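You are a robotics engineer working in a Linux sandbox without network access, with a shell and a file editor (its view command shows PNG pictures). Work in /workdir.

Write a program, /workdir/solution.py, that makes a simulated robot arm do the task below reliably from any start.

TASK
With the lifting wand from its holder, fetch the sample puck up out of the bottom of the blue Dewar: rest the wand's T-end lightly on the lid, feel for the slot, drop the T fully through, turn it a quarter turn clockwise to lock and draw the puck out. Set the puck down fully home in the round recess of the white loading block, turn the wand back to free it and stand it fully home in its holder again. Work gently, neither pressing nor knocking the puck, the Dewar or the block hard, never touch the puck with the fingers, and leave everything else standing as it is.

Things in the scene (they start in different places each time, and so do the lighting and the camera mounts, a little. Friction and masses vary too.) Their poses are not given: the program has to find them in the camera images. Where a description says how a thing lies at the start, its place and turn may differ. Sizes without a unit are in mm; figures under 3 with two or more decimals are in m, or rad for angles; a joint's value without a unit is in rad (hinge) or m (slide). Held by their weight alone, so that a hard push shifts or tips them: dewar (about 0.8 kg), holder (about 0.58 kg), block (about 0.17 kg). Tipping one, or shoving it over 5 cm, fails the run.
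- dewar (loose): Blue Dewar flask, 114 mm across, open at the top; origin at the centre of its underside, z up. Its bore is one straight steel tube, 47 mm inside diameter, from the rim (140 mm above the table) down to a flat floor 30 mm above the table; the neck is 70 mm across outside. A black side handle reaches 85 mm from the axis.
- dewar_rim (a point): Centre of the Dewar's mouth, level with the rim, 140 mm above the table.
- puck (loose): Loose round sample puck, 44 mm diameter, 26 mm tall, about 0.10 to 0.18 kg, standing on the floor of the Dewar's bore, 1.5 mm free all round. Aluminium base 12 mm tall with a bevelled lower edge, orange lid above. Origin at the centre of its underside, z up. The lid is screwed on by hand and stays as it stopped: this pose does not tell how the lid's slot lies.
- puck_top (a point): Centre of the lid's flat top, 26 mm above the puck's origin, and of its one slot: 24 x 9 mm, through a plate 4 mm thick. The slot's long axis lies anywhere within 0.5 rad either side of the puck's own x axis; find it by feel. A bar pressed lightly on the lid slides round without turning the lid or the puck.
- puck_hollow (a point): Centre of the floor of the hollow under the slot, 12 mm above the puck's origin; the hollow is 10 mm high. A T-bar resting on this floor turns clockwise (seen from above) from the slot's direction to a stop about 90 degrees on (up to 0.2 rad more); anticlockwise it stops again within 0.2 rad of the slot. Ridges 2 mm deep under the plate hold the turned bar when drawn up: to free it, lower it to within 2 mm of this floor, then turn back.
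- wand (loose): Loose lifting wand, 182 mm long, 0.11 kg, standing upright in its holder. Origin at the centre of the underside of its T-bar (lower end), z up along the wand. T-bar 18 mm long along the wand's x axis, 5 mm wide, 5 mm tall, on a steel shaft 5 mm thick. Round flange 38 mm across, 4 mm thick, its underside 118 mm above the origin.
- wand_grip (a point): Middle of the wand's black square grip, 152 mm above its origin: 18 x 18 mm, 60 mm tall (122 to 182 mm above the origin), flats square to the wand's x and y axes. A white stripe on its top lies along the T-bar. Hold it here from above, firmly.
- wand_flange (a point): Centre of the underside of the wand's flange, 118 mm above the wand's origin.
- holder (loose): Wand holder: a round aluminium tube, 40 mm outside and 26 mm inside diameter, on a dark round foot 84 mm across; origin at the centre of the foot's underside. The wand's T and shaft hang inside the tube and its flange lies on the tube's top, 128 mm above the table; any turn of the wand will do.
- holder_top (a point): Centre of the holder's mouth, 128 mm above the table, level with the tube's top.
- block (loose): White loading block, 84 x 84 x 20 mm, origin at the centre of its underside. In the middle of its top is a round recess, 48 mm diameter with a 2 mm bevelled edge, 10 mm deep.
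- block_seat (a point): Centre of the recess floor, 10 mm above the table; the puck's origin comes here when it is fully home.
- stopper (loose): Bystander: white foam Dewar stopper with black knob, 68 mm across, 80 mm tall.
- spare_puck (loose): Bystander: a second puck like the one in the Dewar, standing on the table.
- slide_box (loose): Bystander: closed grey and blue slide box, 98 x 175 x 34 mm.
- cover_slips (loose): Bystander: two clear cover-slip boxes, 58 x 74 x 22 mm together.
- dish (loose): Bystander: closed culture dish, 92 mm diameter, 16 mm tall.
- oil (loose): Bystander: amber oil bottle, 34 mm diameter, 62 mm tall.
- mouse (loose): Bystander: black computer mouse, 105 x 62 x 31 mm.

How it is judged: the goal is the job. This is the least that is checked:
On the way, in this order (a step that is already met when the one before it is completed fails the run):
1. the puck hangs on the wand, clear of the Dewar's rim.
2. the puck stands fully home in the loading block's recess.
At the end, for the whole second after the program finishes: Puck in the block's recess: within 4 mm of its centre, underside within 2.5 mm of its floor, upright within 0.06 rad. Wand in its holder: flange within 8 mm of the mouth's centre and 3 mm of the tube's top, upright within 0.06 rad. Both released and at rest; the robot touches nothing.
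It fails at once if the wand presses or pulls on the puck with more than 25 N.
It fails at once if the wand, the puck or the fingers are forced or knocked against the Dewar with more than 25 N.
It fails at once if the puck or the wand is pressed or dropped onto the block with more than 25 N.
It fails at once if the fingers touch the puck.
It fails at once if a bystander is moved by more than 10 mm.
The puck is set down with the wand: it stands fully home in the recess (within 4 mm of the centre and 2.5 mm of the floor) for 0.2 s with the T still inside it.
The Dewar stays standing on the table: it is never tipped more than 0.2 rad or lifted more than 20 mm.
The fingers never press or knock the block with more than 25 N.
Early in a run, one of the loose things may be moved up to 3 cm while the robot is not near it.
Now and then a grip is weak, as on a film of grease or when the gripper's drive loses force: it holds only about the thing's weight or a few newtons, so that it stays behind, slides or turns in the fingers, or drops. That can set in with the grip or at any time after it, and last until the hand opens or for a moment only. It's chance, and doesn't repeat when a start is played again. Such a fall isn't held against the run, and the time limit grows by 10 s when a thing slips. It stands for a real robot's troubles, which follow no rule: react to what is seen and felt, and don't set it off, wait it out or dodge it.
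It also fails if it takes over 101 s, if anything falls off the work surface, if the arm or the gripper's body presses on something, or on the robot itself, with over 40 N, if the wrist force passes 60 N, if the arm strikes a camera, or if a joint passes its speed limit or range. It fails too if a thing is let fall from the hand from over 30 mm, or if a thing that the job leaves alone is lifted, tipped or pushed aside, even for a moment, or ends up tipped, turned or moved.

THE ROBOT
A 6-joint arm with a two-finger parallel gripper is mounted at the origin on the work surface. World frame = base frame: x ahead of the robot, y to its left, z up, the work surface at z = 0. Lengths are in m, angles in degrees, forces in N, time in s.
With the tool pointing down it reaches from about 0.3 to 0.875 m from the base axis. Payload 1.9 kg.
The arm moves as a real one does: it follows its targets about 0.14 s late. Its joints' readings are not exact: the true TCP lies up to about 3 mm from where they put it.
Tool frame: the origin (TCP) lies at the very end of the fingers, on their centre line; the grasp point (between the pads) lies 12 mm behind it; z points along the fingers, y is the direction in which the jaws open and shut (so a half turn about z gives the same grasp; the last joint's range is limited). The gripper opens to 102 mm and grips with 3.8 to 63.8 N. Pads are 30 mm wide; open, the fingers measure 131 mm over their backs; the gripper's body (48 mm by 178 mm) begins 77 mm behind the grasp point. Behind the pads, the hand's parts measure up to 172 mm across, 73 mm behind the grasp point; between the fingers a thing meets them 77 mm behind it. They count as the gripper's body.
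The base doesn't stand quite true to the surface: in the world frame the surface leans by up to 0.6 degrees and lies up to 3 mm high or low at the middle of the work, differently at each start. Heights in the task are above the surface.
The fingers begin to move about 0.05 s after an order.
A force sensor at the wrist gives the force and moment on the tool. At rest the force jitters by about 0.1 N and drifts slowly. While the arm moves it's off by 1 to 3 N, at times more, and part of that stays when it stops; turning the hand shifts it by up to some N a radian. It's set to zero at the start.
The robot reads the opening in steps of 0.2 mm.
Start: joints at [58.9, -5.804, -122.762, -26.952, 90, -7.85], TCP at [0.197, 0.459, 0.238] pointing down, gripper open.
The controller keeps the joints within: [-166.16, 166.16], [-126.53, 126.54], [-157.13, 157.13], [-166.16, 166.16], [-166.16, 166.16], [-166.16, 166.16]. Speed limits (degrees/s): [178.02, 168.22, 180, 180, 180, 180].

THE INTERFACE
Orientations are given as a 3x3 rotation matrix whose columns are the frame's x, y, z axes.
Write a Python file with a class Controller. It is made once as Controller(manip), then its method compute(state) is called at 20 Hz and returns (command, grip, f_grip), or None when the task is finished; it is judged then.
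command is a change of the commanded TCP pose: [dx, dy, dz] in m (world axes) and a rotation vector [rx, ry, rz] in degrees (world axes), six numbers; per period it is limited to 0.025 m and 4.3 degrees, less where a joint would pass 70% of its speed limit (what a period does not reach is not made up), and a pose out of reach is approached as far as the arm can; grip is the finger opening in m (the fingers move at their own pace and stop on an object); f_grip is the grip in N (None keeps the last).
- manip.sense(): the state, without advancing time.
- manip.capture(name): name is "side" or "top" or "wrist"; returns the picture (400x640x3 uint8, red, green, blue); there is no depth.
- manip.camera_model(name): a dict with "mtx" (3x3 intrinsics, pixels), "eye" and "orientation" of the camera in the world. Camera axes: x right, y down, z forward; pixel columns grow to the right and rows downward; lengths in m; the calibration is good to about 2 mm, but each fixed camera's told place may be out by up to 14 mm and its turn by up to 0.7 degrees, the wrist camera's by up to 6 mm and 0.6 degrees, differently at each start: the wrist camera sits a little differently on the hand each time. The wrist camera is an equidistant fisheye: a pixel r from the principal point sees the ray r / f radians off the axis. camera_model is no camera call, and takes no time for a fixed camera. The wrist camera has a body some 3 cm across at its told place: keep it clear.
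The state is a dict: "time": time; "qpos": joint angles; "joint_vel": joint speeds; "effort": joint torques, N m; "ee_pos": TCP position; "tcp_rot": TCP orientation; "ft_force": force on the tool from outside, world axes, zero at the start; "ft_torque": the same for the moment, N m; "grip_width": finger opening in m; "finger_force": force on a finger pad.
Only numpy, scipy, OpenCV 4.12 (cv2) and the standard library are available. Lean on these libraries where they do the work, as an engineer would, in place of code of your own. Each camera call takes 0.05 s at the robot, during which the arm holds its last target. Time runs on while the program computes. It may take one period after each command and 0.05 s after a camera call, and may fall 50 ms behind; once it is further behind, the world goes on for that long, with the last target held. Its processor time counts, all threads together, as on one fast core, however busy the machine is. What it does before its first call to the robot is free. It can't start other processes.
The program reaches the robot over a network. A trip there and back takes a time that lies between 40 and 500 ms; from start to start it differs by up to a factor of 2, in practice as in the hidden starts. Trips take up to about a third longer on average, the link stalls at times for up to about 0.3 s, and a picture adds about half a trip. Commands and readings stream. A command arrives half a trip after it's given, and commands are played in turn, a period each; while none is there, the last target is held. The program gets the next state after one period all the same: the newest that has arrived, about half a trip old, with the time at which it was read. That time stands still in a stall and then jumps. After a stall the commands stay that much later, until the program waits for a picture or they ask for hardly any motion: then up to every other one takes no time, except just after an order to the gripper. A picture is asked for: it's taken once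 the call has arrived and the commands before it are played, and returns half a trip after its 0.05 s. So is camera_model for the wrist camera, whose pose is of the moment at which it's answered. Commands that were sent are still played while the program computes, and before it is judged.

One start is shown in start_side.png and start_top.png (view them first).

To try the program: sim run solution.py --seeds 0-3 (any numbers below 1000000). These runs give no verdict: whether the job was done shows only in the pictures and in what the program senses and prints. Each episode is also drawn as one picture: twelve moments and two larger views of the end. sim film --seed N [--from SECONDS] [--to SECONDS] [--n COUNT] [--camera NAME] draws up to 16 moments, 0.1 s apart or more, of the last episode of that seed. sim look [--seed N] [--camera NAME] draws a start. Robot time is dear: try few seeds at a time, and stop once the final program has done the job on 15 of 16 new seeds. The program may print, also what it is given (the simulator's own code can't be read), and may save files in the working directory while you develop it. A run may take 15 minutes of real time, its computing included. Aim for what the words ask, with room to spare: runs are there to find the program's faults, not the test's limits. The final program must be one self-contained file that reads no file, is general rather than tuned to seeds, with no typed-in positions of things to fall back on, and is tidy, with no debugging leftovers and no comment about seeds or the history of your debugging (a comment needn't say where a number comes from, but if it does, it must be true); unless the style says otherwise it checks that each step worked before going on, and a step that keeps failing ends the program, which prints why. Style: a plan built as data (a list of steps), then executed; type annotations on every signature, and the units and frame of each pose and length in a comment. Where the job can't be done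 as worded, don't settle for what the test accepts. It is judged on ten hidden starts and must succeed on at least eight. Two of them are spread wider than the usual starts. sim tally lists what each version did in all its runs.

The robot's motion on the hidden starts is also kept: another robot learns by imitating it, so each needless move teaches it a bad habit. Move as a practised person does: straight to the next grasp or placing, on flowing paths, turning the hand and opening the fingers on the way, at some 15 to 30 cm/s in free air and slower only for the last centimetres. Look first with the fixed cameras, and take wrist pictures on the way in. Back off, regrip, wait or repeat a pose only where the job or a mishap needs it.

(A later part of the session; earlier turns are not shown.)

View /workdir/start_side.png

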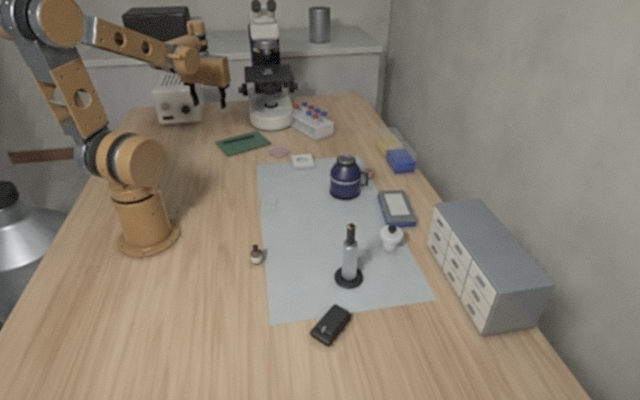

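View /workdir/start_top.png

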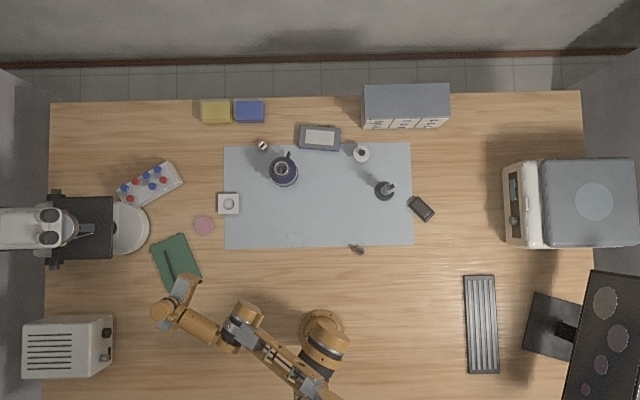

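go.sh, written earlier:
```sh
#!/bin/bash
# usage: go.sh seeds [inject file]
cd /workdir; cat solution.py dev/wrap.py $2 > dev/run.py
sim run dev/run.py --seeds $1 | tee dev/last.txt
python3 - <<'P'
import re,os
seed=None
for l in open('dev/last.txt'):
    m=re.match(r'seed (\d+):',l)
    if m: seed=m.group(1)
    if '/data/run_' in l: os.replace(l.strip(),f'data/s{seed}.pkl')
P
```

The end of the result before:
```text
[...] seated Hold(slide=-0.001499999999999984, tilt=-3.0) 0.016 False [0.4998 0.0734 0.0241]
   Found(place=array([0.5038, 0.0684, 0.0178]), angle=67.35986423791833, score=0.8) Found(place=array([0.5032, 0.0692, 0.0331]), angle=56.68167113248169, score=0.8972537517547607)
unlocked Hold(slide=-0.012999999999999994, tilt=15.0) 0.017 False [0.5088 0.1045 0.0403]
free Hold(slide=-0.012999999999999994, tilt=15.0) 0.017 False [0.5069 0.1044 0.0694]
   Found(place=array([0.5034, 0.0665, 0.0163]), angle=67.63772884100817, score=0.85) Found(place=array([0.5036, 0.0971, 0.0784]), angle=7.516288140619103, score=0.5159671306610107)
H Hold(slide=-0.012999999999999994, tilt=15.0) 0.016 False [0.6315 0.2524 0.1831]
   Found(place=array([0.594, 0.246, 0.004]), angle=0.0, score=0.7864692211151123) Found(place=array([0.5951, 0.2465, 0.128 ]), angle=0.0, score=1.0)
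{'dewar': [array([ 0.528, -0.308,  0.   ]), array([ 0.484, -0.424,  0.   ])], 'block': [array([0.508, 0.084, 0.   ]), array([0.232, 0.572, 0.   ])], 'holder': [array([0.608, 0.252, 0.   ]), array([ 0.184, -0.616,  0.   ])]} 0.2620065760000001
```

```bash
cd /workdir; cat > dev/t4.py <<'E'
import sys; sys.path.insert(0,'.')
from solution import *
import pickle,glob,time
np.set_printoptions(precision=0,suppress=True,linewidth=220)
P=pickle.load(open('data/e3.pkl','rb'))['pics']
_,im,cm,st,_,_=P[0]; A=st['tcp_rot']
e,R,q=calibrate_mount(View.of(im,cm['mtx'],A.T@(cm['eye']-st['ee_pos']),A.T@cm['orientation'],True))
for i in (2,4,8,13):
    tag,im,cm,st,_,_=P[i]; v=View.of(im,cm['mtx'],e,R,True); print(tag)
    z=np.arange(-.030,-.055,-.001)
    for y in (0,.005):
        for c in (0,2): print('  ',y,c,np.exp(v.sample(np.c_[.009+0*z,y+0*z,z][None],np.ascontiguousarray(v.colour[...,c]))[0])-8)
u=v.project(np.array([0.016,0,.135])).astype(int)
for i in (7,8,9,10): print(P[i][1][u[1]-2:u[1]+2,u[0]-3:u[0]+3].mean((0,1)))
print(P[4][1][250:290,380:420].mean((0,1)),P[4][1][130:160,410:430].mean((0,1)))
E
python3 dev/t4.py
```

```text
lift
   0 0 [ 58.  58.  58.  58.  57.  57.  62.  77.  98. 112. 117. 116. 107.  88.  64.  43.  31.  27.  25.  24.  25.  25.  23.  23.  24.]
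   0 2 [ 56.  57.  57.  56.  56.  55.  59.  72.  92. 105. 110. 110. 101.  83.  59.  39.  28.  24.  22.  21.  22.  23.  21.  21.  21.]
   0.005 0 [52. 53. 52. 51. 50. 50. 52. 56. 60. 59. 50. 39. 31. 28. 29. 31. 29. 25. 21. 20. 21. 21. 19. 17. 16.]
   0.005 2 [53. 53. 52. 51. 49. 48. 48. 49. 52. 50. 42. 32. 26. 24. 26. 29. 28. 23. 19. 19. 19. 19. 18. 15. 15.]
D
   0 0 [68. 67. 67. 67. 67. 66. 69. 79. 92. 99. 99. 93. 84. 68. 49. 34. 27. 24. 24. 24. 21. 19. 22. 25. 27.]
   0 2 [68. 67. 68. 68. 67. 65. 68. 77. 89. 95. 94. 89. 79. 64. 45. 30. 23. 21. 20. 21. 18. 16. 19. 22. 24.]
   0.005 0 [63. 63. 64. 63. 62. 61. 62. 66. 68. 67. 59. 45. 33. 29. 28. 29. 28. 21. 16. 16. 19. 19. 15. 14. 15.]
   0.005 2 [63. 64. 64. 63. 61. 59. 59. 60. 61. 59. 51. 39. 29. 25. 26. 27. 26. 19. 15. 15. 18. 18. 14. 13. 15.]
B
   0 0 [ 61.  61.  61.  60.  59.  59.  69.  98. 134. 158. 167. 165. 153. 130.  96.  64.  45.  41.  41.  40.  40.  40.  40.  40.  41.]
   0 2 [ 61.  61.  60.  59.  58.  57.  66.  93. 128. 150. 159. 157. 146. 124.  91.  60.  42.  38.  38.  38.  38.  37.  38.  38.  38.]
   0.005 0 [59. 60. 59. 58. 58. 59. 65. 78. 92. 94. 79. 60. 52. 56. 60. 59. 52. 44. 39. 37. 37. 36. 35. 35. 35.]
   0.005 2 [59. 59. 58. 57. 55. 53. 54. 61. 70. 70. 57. 43. 41. 49. 56. 56. 50. 42. 37. 35. 35. 34. 33. 33. 33.]
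H
   0 0 [51. 50. 49. 49. 50. 50. 55. 67. 81. 90. 93. 91. 82. 68. 50. 33. 24. 22. 21. 20. 17. 16. 16. 17. 19.]
   0 2 [47. 46. 45. 45. 44. 44. 48. 59. 74. 83. 86. 84. 76. 62. 45. 30. 21. 18. 18. 17. 15. 14. 13. 14. 17.]
   0.005 0 [54. 56. 59. 60. 58. 56. 56. 58. 60. 59. 51. 39. 31. 28. 29. 29. 29. 27. 23. 21. 21. 19. 18. 19. 18.]
   0.005 2 [46. 48. 51. 52. 50. 48. 46. 47. 48. 47. 41. 31. 25. 24. 26. 28. 28. 26. 21. 20. 19. 17. 16. 17. 17.]
[158. 108.  83.]
[139.  96.  75.]
[136.  94.  73.]
[124.  93.  78.]
[73. 63. 55.] [162. 132. 110.]
```

```bash
cd /workdir; python3 - <<'E'
s=open('solution.py').read()
a=s.index('def shows_lid'); b=s.index('# ---------------------------------------------------------------- the plan')
s=s[:a]+'''def find_hold(view: View, known: Hold, allowed: float) -> Hold:
    """How the wand sits in the hand, from a tool-frame view of its grip's top and its flange.

    The top alone gives the slide. The tilt is looked at only if the top has shifted by more than
    a slide of `allowed` explains.
    """
    arc = np.radians(np.linspace(-45, 45, 10))
    across = np.array([-0.005, -0.003, 0.003, 0.005])
    side, middle = GRIP_SIDE / 2, np.zeros(1)
    slides = np.arange(-0.020, 0.036, 0.0005)

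    def scores(tilts: Array) -> tuple[Array, Array]:
        """Fit of the top and of the flange, for each tilt and slide."""
        slide, tilt = (g.reshape(-1, 1) for g in np.meshgrid(slides, np.radians(tilts)))

        def level(x: Any, y: Array, height: float) -> Array:
            """Brightness at points given in the wand's frame."""
            down = GRIP_AT + slide - height
            parts = (x * np.cos(tilt) + down * np.sin(tilt), y, down * np.cos(tilt) - x * np.sin(tilt))
            return view.sample(GRASP_POINT + np.stack(np.broadcast_arrays(*parts), axis=-1))

        around = np.hstack([level(side, across[[0, 3]], TOP_AT), level(side, middle, TOP_AT - 0.004),
                            level(side - 0.002, middle, TOP_AT)])
        stripe = level(side, middle, TOP_AT)[:, 0] - np.log(np.exp(around).mean(axis=1) + 10)
        far_edge = level(-side - 0.0008, across, TOP_AT) - level(-side + 0.0008, across, TOP_AT)
        inside, outside = (level(r * np.cos(arc), r * np.sin(arc), FLANGE_AT) for r in (0.0175, 0.0195))
        top = stripe + 0.2 * np.tanh(far_edge).mean(axis=1)
        flange = np.tanh(np.abs(outside - inside) / 0.2).mean(axis=1)
        return top.reshape(len(tilts), -1), flange.reshape(len(tilts), -1)

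    slide = float(slides[scores(np.array([known.tilt]))[0].argmax()])
    if abs(slide - known.slide) <= allowed:
        return Hold(slide, known.tilt)
    tilts = known.tilt + np.arange(-30, 31) * 0.5
    top, flange = scores(tilts)
    rows, columns = np.arange(len(tilts)), top.argmax(axis=1)
    best = np.argmax(top[rows, columns] + flange[rows, columns] - 0.02 * np.abs(tilts - known.tilt))
    return Hold(float(slides[columns[best]]), float(tilts[best]))


'''+s[b:]
s=s.replace("FLANGE_AT, GRIP_AT, BAND_AT, TOP_AT = 0.122, 0.152, 0.181, 0.182","FLANGE_AT, GRIP_AT, TOP_AT = 0.122, 0.152, 0.182")
s=s.replace('''            hold = find_hold(view, self.hold)
            allowed = 0.002 if self.hold_seen else 0.009
''','''            allowed = 0.002 if self.hold_seen else 0.008
            hold = find_hold(view, self.hold, allowed)
''')
s=s.replace('''        if not shows_lid(view, lid):
            raise Setback("no puck hangs on the wand", "carry the wand to the Dewar")
        slot = find_slot(view, lid, 0.006)
        self.puck_offset = self.state["tcp_rot"].T @ (slot.place - lid) * (slot.score > 0.4)
''','''        slot = find_slot(view, lid, 0.006)
        if slot.score < 0.6:
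            raise Setback("no puck hangs on the wand", "carry the wand to the Dewar")
        self.puck_offset = self.state["tcp_rot"].T @ (slot.place - lid)
''')
s=s.replace("if shows_lid(view, self.tip() + (HOLLOW_DEPTH - HANG) * UP):","if find_slot(view, self.tip() + (HOLLOW_DEPTH - HANG) * UP, 0.004).score > 0.75:")
open('solution.py','w').write(s)
t=open('dev/t3.py').read().replace("find_hold(v,Hold())","find_hold(v,Hold(),.008);h2=find_hold(v,Hold(.02),.002)").replace("shows_lid(w,tip+.009*UP)","h2,round(find_slot(w,tip+.009*UP,.006).score,2)")
open('dev/t3.py','w').write(t)
E
python3 dev/t3.py | grep -v '^ '; dev/go.sh 1-2; python3 dev/txt.py 1 2
```

```text
[ 0.071  -0.0085 -0.169 ] 0.9285714285714286
grasp Hold(slide=0.0010000000000000182, tilt=0.0) 0.019 Hold(slide=0.0005000000000000178, tilt=-0.5) 0.04 [0.5971 0.2465 0.0105]
lift Hold(slide=0.0010000000000000182, tilt=0.0) 0.016 Hold(slide=1.734723475976807e-17, tilt=-1.0) 0.55 [0.5959 0.2462 0.1642]
D Hold(slide=0.0010000000000000182, tilt=0.0) 0.017 Hold(slide=-0.0019999999999999844, tilt=-3.0) 0.28 [ 0.523  -0.1841  0.1645]
D Hold(slide=0.0015000000000000187, tilt=0.0) 0.016 Hold(slide=-0.001499999999999984, tilt=-3.0) 0.49 [ 0.5231 -0.3042  0.1642]
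lid Hold(slide=0.0005000000000000178, tilt=0.0) 0.016 Hold(slide=0.0015000000000000187, tilt=1.0) 0.69 [ 0.524  -0.3051  0.0536]
locked Hold(slide=0.0010000000000000182, tilt=0.0) 0.016 Hold(slide=0.011500000000000028, tilt=14.0) 0.81 [ 0.5229 -0.3048  0.0394]
out Hold(slide=0.0010000000000000182, tilt=0.0) 0.015 Hold(slide=0.0005000000000000178, tilt=-0.5) 0.91 [ 0.5227 -0.3044  0.1794]
B Hold(slide=0.0010000000000000182, tilt=0.0) 0.016 Hold(slide=-0.001499999999999984, tilt=-2.0) 0.91 [0.5037 0.068  0.1796]
B Hold(slide=0.0010000000000000182, tilt=0.0) 0.016 Hold(slide=-0.0004999999999999831, tilt=-1.5) 0.92 [0.5041 0.0683 0.0703]
seated Hold(slide=0.0015000000000000187, tilt=0.0) 0.017 Hold(slide=-0.0009999999999999835, tilt=-2.5) 0.9 [0.5057 0.0682 0.021 ]
unlocked Hold(slide=1.734723475976807e-17, tilt=0.0) 0.016 Hold(slide=0.0005000000000000178, tilt=0.5) 0.82 [0.5055 0.0687 0.0225]
free Hold(slide=-0.0004999999999999831, tilt=0.0) 0.016 Hold(slide=-0.0004999999999999831, tilt=0.0) 0.85 [0.5035 0.0686 0.0521]
H Hold(slide=0.0010000000000000182, tilt=0.0) 0.015 Hold(slide=0.0010000000000000182, tilt=0.0) 0.54 [0.5961 0.2461 0.1644]
{'dewar': [array([ 0.528, -0.308,  0.   ]), array([ 0.484, -0.424,  0.   ])], 'block': [array([0.508, 0.084, 0.   ]), array([0.232, 0.572, 0.   ])], 'holder': [array([0.608, 0.252, 0.   ]), array([ 0.184, -0.616,  0.   ])]} 0.2558126570000001
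seed 1: ran (53.43 s, 0.38 s of it while the program computed)
  peaks (forces smoothed over 0.04 s; joint_speed as a share of its limit): {'wrist_N': 52.16, 'joint_speed': 0.4}
  printed:
    22.2 s: the wand has slipped in the fingers
    28.6 s: the wand has slipped in the fingers
    29.1 s: the wand has slipped in the fingers
    30.8 s: the wand has slipped in the fingers
    33.9 s: the wand has slipped in the fingers
    35.2 s, seat the puck: the hand met a force of 38 N
    43.5 s, seat the puck: the jaws did not close on the flats of the grip
    52.0 s, seat the puck: the jaws did not close on the flats of the grip
    Stopping: could not seat the puck, because the jaws did not close on the flats of the grip.
    /workdir/data/run_1799215221721.pkl
seed 2: stopped at 24.20 s: the force at the wrist passed 60 N (24.2 s, 0.29 s of it while the program computed)
  peaks (forces smoothed over 0.04 s; joint_speed as a share of its limit): {'wrist_N': 60.57, 'joint_speed': 0.4}
  printed:
    19.2 s: the wand has slipped in the fingers
    19.2 s, sight the block: no puck hangs on the wand
seed 1 drawn, picture: /workdir/pics/film_7_1.png
seed 2 drawn, picture: /workdir/pics/film_7_2.png
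2 run
== 1
Traceback (most recent call last):
  File "/workdir/dev/txt.py", line 3, in <module>
    print('==',s); print('\n'.join(pickle.load(open(f'data/s{s}.pkl' if s.isdigit() else s,'rb'))['txt']))
                                   ~~~~~~~~~~~^^^^^^^^^^^^^^^^^^^^^^^^^^^^^^^^^^^^^^^^^^^^^^^^^^^
ModuleNotFoundError: No module named 'program'
```

```bash
cd /workdir; cat > dev/ld.py <<'E'
import sys,pickle; sys.path.insert(0,'/workdir')
import solution; sys.modules['program']=solution
def load(s): return pickle.load(open(f'/workdir/data/s{s}.pkl' if str(s).isdigit() else s,'rb'))
E
cat > dev/txt.py <<'E'
from ld import *
for s in sys.argv[1:]:
    print('==',s); print('\n'.join(load(s)['txt']))
E
sed -i '1i import ld' dev/plot.py; mv data/run_*.pkl data/s2.pkl; python3 dev/txt.py 1 2
cat > dev/pics.py <<'E'
from ld import *
from vis import tile,cv2,np
I=[]
for s in sys.argv[1:]:
    for k,(n,im,st) in enumerate(load(s)['pics']):
        if n=='wrist' and k>1:
            c=cv2.resize(((im[90:320,215:445,::-1]/255.)**.7*255).astype(np.uint8),None,fx=1.65,fy=1.65,interpolation=cv2.INTER_CUBIC)
            cv2.putText(c,'%s #%d %.1f'%(s,k,st['time']),(3,15),0,.5,(0,0,255)); I.append(c)
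tile(I[:25],5)
E
python3 dev/pics.py 1 2
```

View /workdir/dev/m.png

```text
== 1
0.0 survey () pose [197.  458.7  97.7  66.7   0. ]
     calibrate_mount (array([1.9, 2.6, 1.1]), 0.85) (12ms)
     survey_table {'dewar': array([452., 164.]), 'block': array([600., 148.]), 'holder': array([ 464., -244.])} (272ms)
0.0 take_wand ('holder', 0.01) pose [197.  458.7  97.7  66.7   0. ]
     find_foot [ 478. -262.    4.] 0.0 s=0.98 (4ms)
     find_grip_top [ 480.  -262.2  192. ] 158.3 s=0.79 (20ms)
5.5 carry ('dewar',) pose [ 480.  -262.2   10.   -21.7    0. ]
8.6 sight_dewar () pose [431.5 149.7 185.   35.    0. ]
     find_hold 0.0 0.0 (2ms)
     find_rim [462.5 143.  140. ] 0.0 s=0.98 (4ms)
     find_slot [462.4 143.   56. ] 17.4 s=0.78 (20ms)
9.0 rest_on_lid () pose [431.3 148.9 184.5  35.    0. ]
     creep -> True tip [463.2 143.1  56.1] load 5.3
12.6 feel_for_slot () pose [462.4 143.   56.   42.4   0. ]
     creep -> False tip [462.4 142.1  54.7] load -0.1
16.5 drop_through () pose [462.1 142.4  53.3  19.6   0. ]
     creep -> True tip [463.1 142.6  42.4] load 6.1
18.1 lock () pose [462.1 142.4  42.1  17.4   0. ]
20.0 carry ('block',) pose [462.1 142.4  43.2 -84.6   0. ]
21.9 sight_block () pose [597.7 172.9 185.  -84.6   0. ]
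     find_hold 0.5 -3.0 (18ms)
     find_slot [597.4 173.3 194.6] 11.8 s=0.83 (24ms)
     find_block [636.4 119.5  11. ] 1.9 s=1.00 (48ms)
22.2 seat_puck () pose [596.2 180.5 185.6 -84.6   0. ]
     creep -> True tip [635.8 127.   20.4] load 6.2
25.5 regrip () pose [635.1 126.8  21.  -84.6   3. ]
     find_hold -4.0 0.0 (0ms)
     creep -> True tip [636.3 127.3  22.9] load 6.6
     find_hold -10.5 -2.0 (12ms)
     creep -> True tip [635.7 132.3  29.5] load 5.9
     find_hold -7.0 -2.5 (15ms)
29.1 regrip () pose [634.8 133.3  26.  -84.6   0. ]
     find_hold 18.5 4.0 (12ms)
     creep -> True tip [636.6 122.4   8. ] load 5.0
32.0 regrip () pose [635.5 122.7   7.4 -84.6   0. ]
     find_hold 24.0 5.0 (15ms)
     creep -> False tip [638.5 106.2 -11. ] load 0.0
     find_hold 24.0 5.0 (3ms)
34.1 regrip () pose [638.5 106.2 -11.  -84.6  -0. ]
35.2 seat_puck () pose [638.2 107.1   4.8 -84.6   5. ]
     creep -> False tip [635.2 126.5  -1.3] load 0.3
41.6 regrip () pose [635.1 126.8  -2.  -84.6  -0. ]
43.5 seat_puck () pose [635.2 126.4  -2.5 -84.6  -0. ]
     creep -> False tip [635.2 126.6  -1.5] load 0.1
49.8 regrip () pose [635.1 126.8  -2.  -84.6   0. ]
== 2
0.0 survey () pose [197.2 459.2  98.3  66.7   0. ]
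     calibrate_mount (array([ 4.1, -1.8, -0.7]), 0.93) (12ms)
     survey_table {'dewar': array([528., -92.]), 'block': array([ 516., -252.]), 'holder': array([492., 316.])} (267ms)
0.0 take_wand ('holder', 0.01) pose [197.2 459.2  98.3  66.7   0. ]
     find_foot [472. 306.   4.] 0.0 s=0.87 (4ms)
     find_grip_top [474.2 306.6 192. ] 155.3 s=0.91 (16ms)
4.7 carry ('dewar',) pose [474.2 306.6  10.  -24.7   0. ]
7.8 sight_dewar () pose [ 504.5 -100.6  185.    20.1    0. ]
     find_hold -0.5 0.0 (0ms)
     find_rim [514.5 -93.  140. ] 0.0 s=0.94 (8ms)
     find_slot [515.3 -91.5  56. ] -0.6 s=0.92 (23ms)
8.2 rest_on_lid () pose [ 504.6 -100.6  185.2   20.1    0. ]
     creep -> True tip [516.  -91.4  53.8] load 4.2
12.1 feel_for_slot () pose [515.3 -91.5  54.   24.4   0. ]
     creep -> False tip [515.5 -91.5  51.6] load 0.1
13.3 drop_through () pose [515.3 -91.5  50.8  10.4   0. ]
     creep -> True tip [516.3 -91.9  39.8] load 4.0
14.9 lock () pose [515.3 -91.5  39.8  -0.6   0. ]
16.8 carry ('block',) pose [ 515.3  -91.5   40.6 -102.6    0. ]
18.7 sight_block () pose [ 521.5 -227.6  185.  -102.6    0. ]
     find_hold 5.0 1.0 (14ms)
     find_slot [ 513.2 -224.2  188.3] 61.4 s=0.52 (28ms)
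19.2 carry ('dewar',) pose [ 520.8 -230.   179.3 -102.6    0. ]
21.4 sight_dewar () pose [ 492.8 -100.4  185.    20.    -1. ]
```

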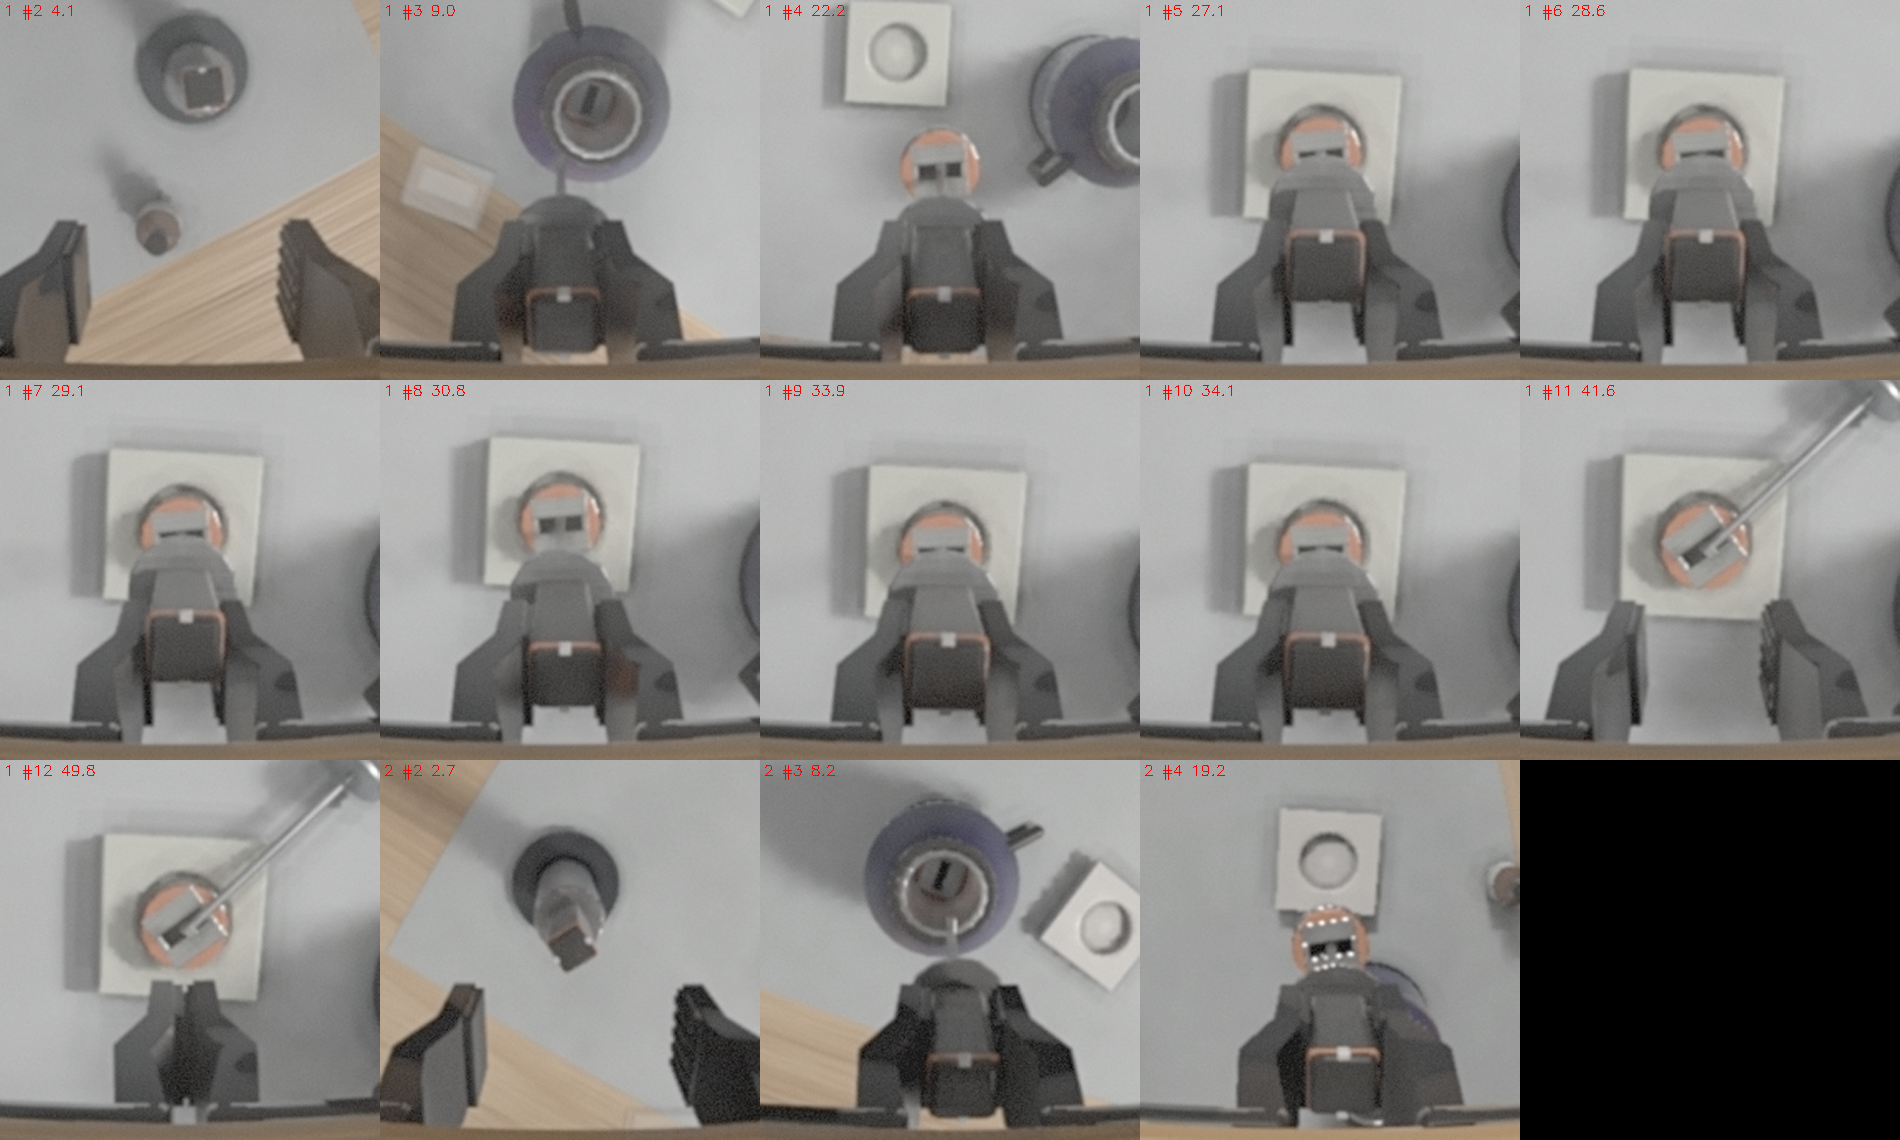

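```bash
cd /workdir; python3 dev/plot.py data/s2.pkl 4 20 dev/p.png; python3 dev/plot.py data/s1.pkl 8 26 dev/p2.png; cat > dev/z.py <<'E'
from ld import *
from vis import tile,cv2,np
I=[]
for a in sys.argv[1:]:
    s,k=a.split(':'); im=load(s)['pics'][int(k)][1]
    I.append(cv2.resize(((im[165:320,280:380,::-1]/255.)**.6*255).astype(np.uint8),None,fx=4.5,fy=4.5,interpolation=cv2.INTER_CUBIC))
tile(I,4)
E
python3 dev/z.py 1:3 1:4 2:3 2:4
```

View /workdir/dev/p.png

View /workdir/dev/p2.png

View /workdir/dev/m.png

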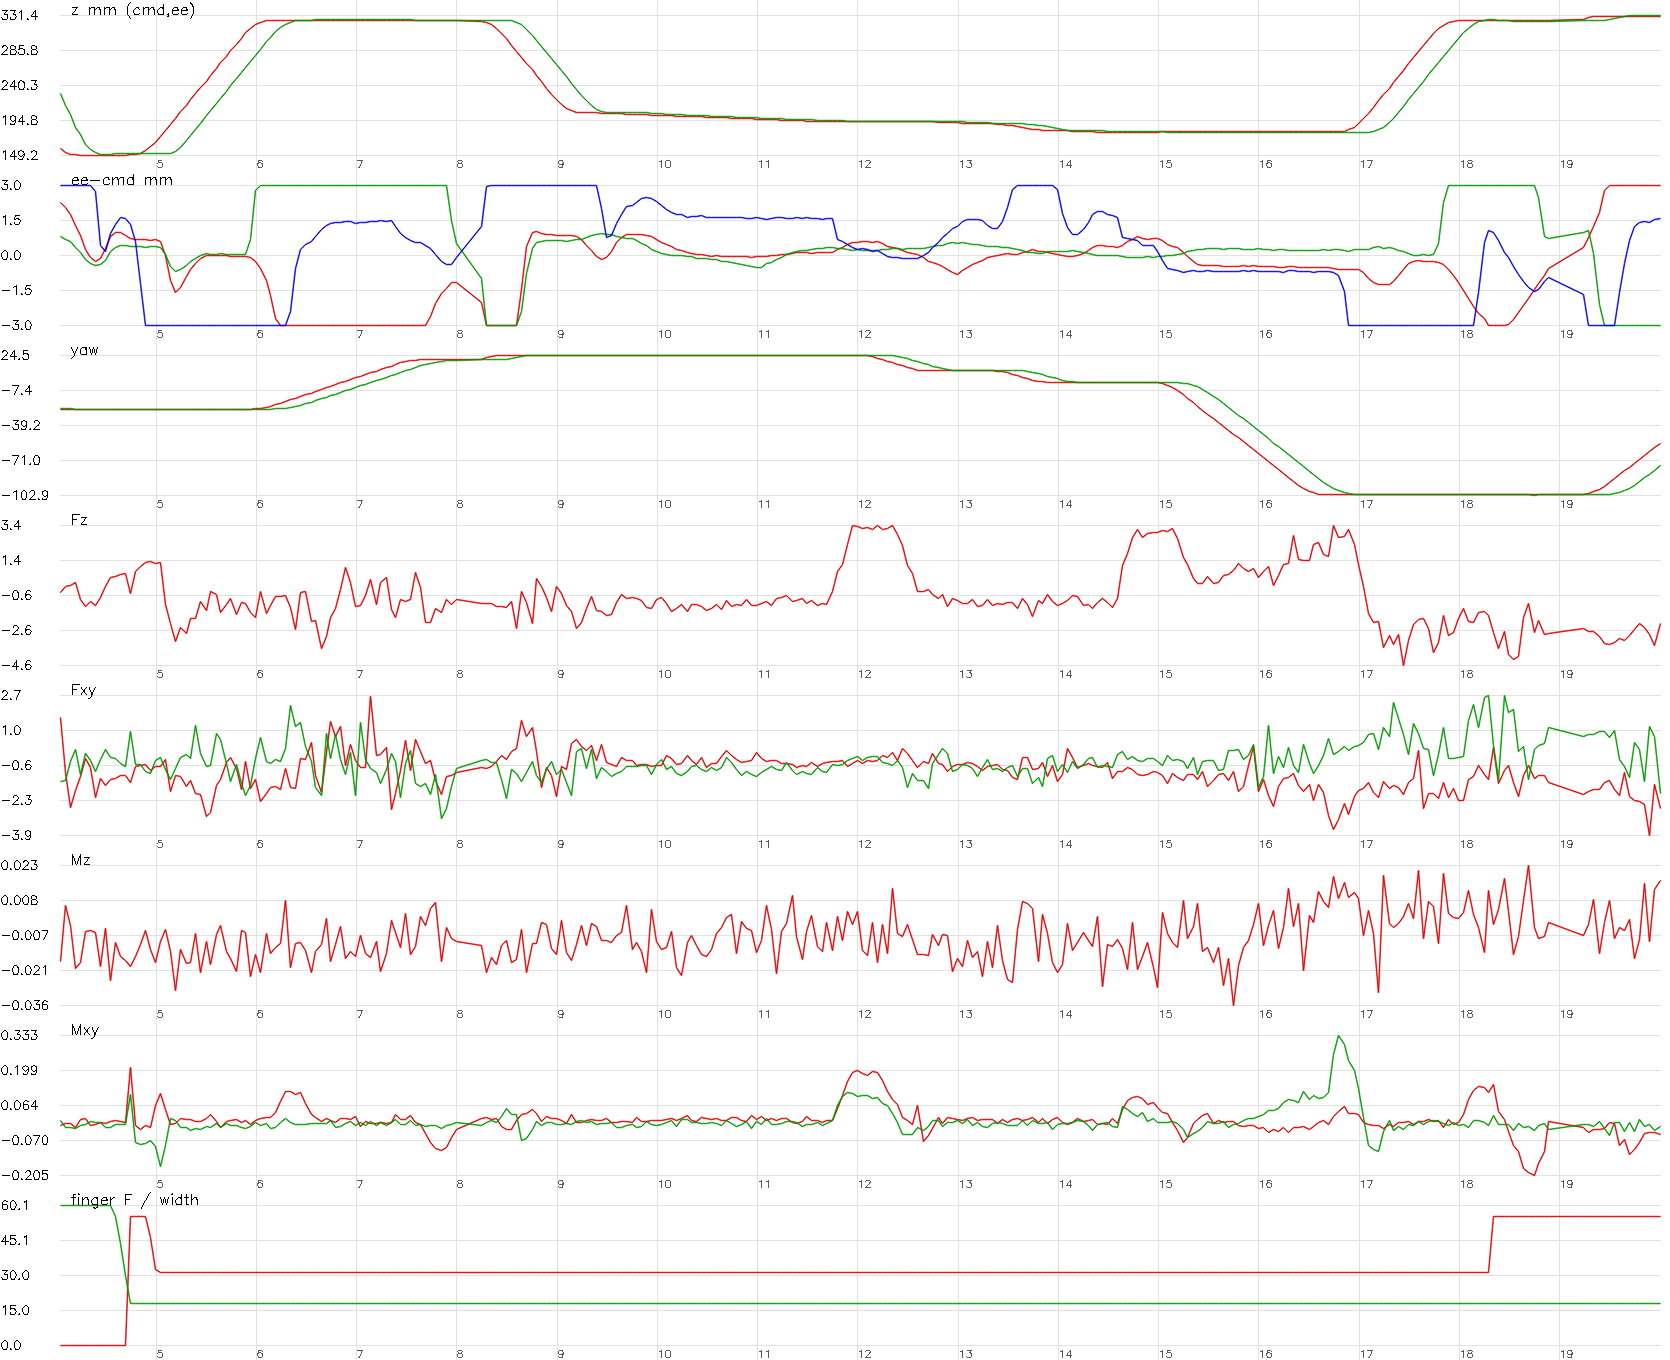

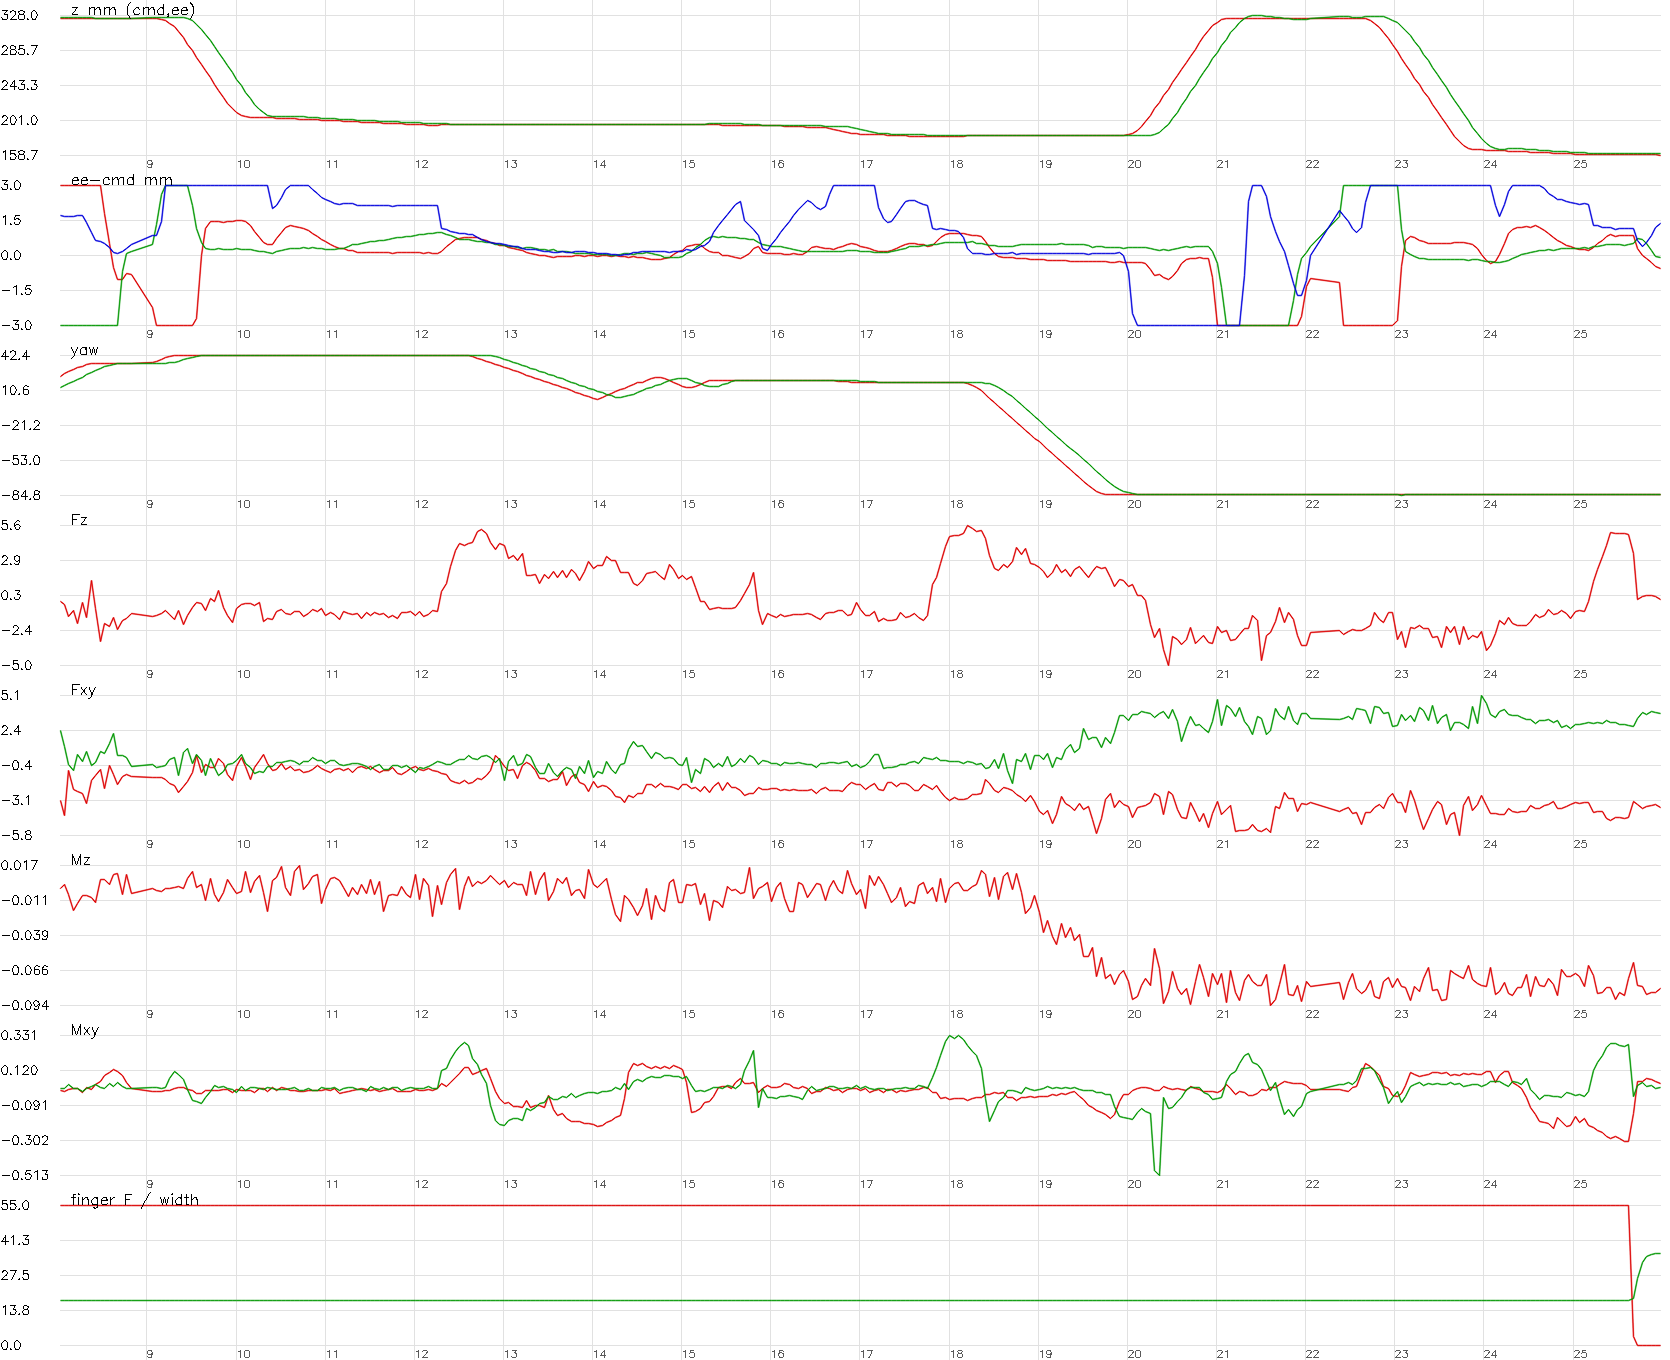

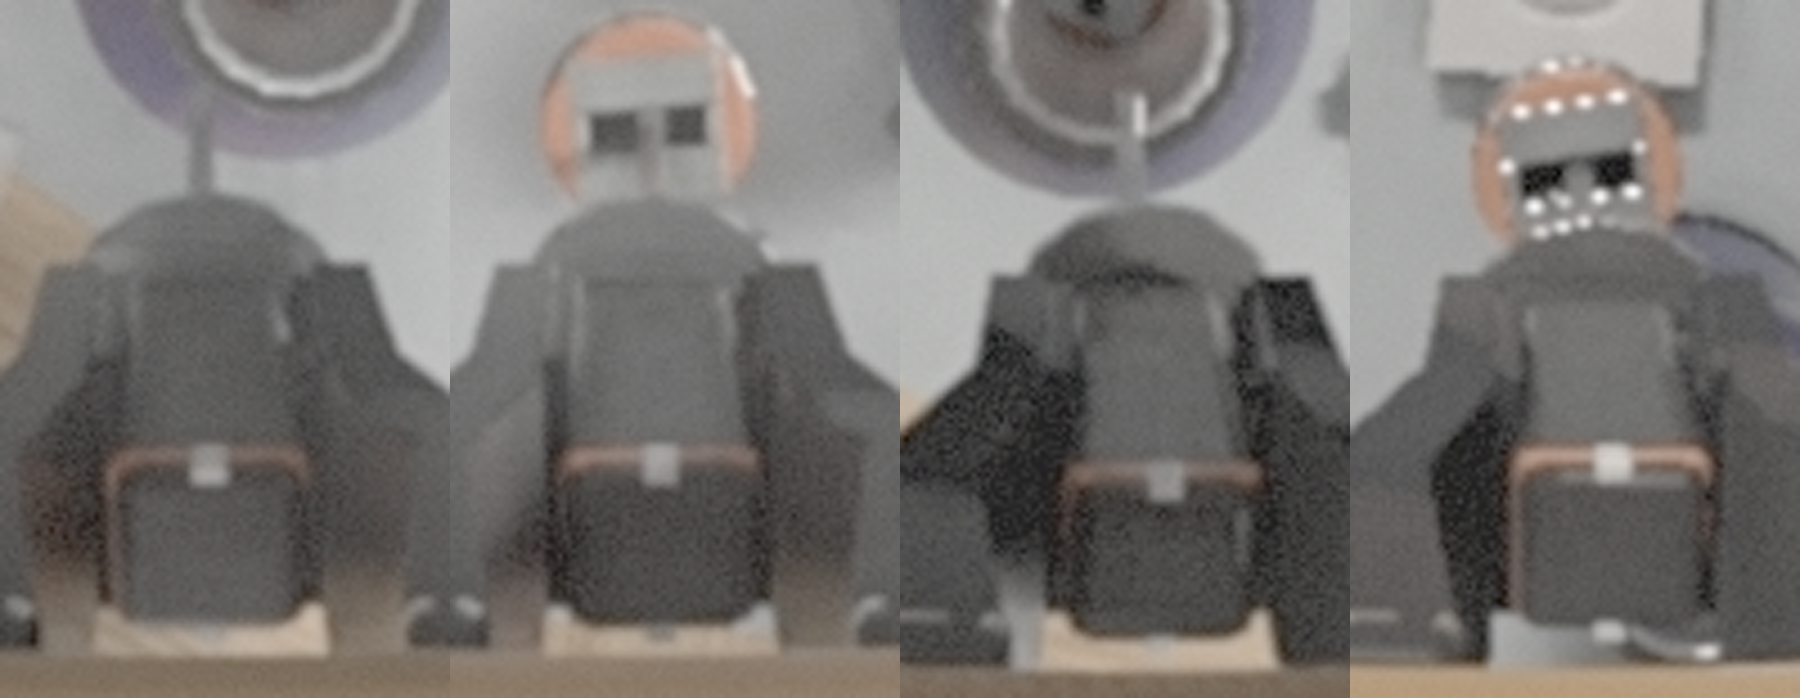

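```bash
cd /workdir; cat > dev/t5.py <<'E'
from ld import *
from solution import *
from vis import tile
np.set_printoptions(precision=1,suppress=True,linewidth=200)
def views(s):
    d=load(s); c=[c for c in d['calls'] if c[0]=='calibrate_mount'][0]; e,R,_=c[6]
    return [(k,View.of(im,c[4],e,R,True),st) for k,(n,im,st) in enumerate(d['pics']) if k>1]
def e3():
    P=pickle.load(open('data/e3.pkl','rb'))['pics']; _,im,cm,st,_,_=P[0]; A=st['tcp_rot']
    e,R,q=calibrate_mount(View.of(im,cm['mtx'],A.T@(cm['eye']-st['ee_pos']),A.T@cm['orientation'],True))
    return [(p[0],View.of(p[1],cm['mtx'],e,R,True),p[3]) for p in P[1:]]
if __name__=='__main__':
    I=[]
    for k,v,st in [views(1)[1],views(1)[2],views(2)[1],views(2)[2]]+e3()[1:2]+e3()[3:4]:
        # unwrap onto the plane of the tip
        P=grid(np.array([0,0,.14]),140,.00025); o=np.dstack([np.exp(v.sample(P,np.ascontiguousarray(v.colour[...,c])))-8 for c in (2,1,0)])[::-1]
        o=cv2.resize(((o/255).clip(0,1)**.6*255).astype(np.uint8),None,fx=2,fy=2); 
        cv2.rectangle(o,(281-20,281-72),(281+20,281+72),(0,255,0)); I.append(o)
    tile(I,3)
E
python3 dev/t5.py
```

View /workdir/dev/m.png

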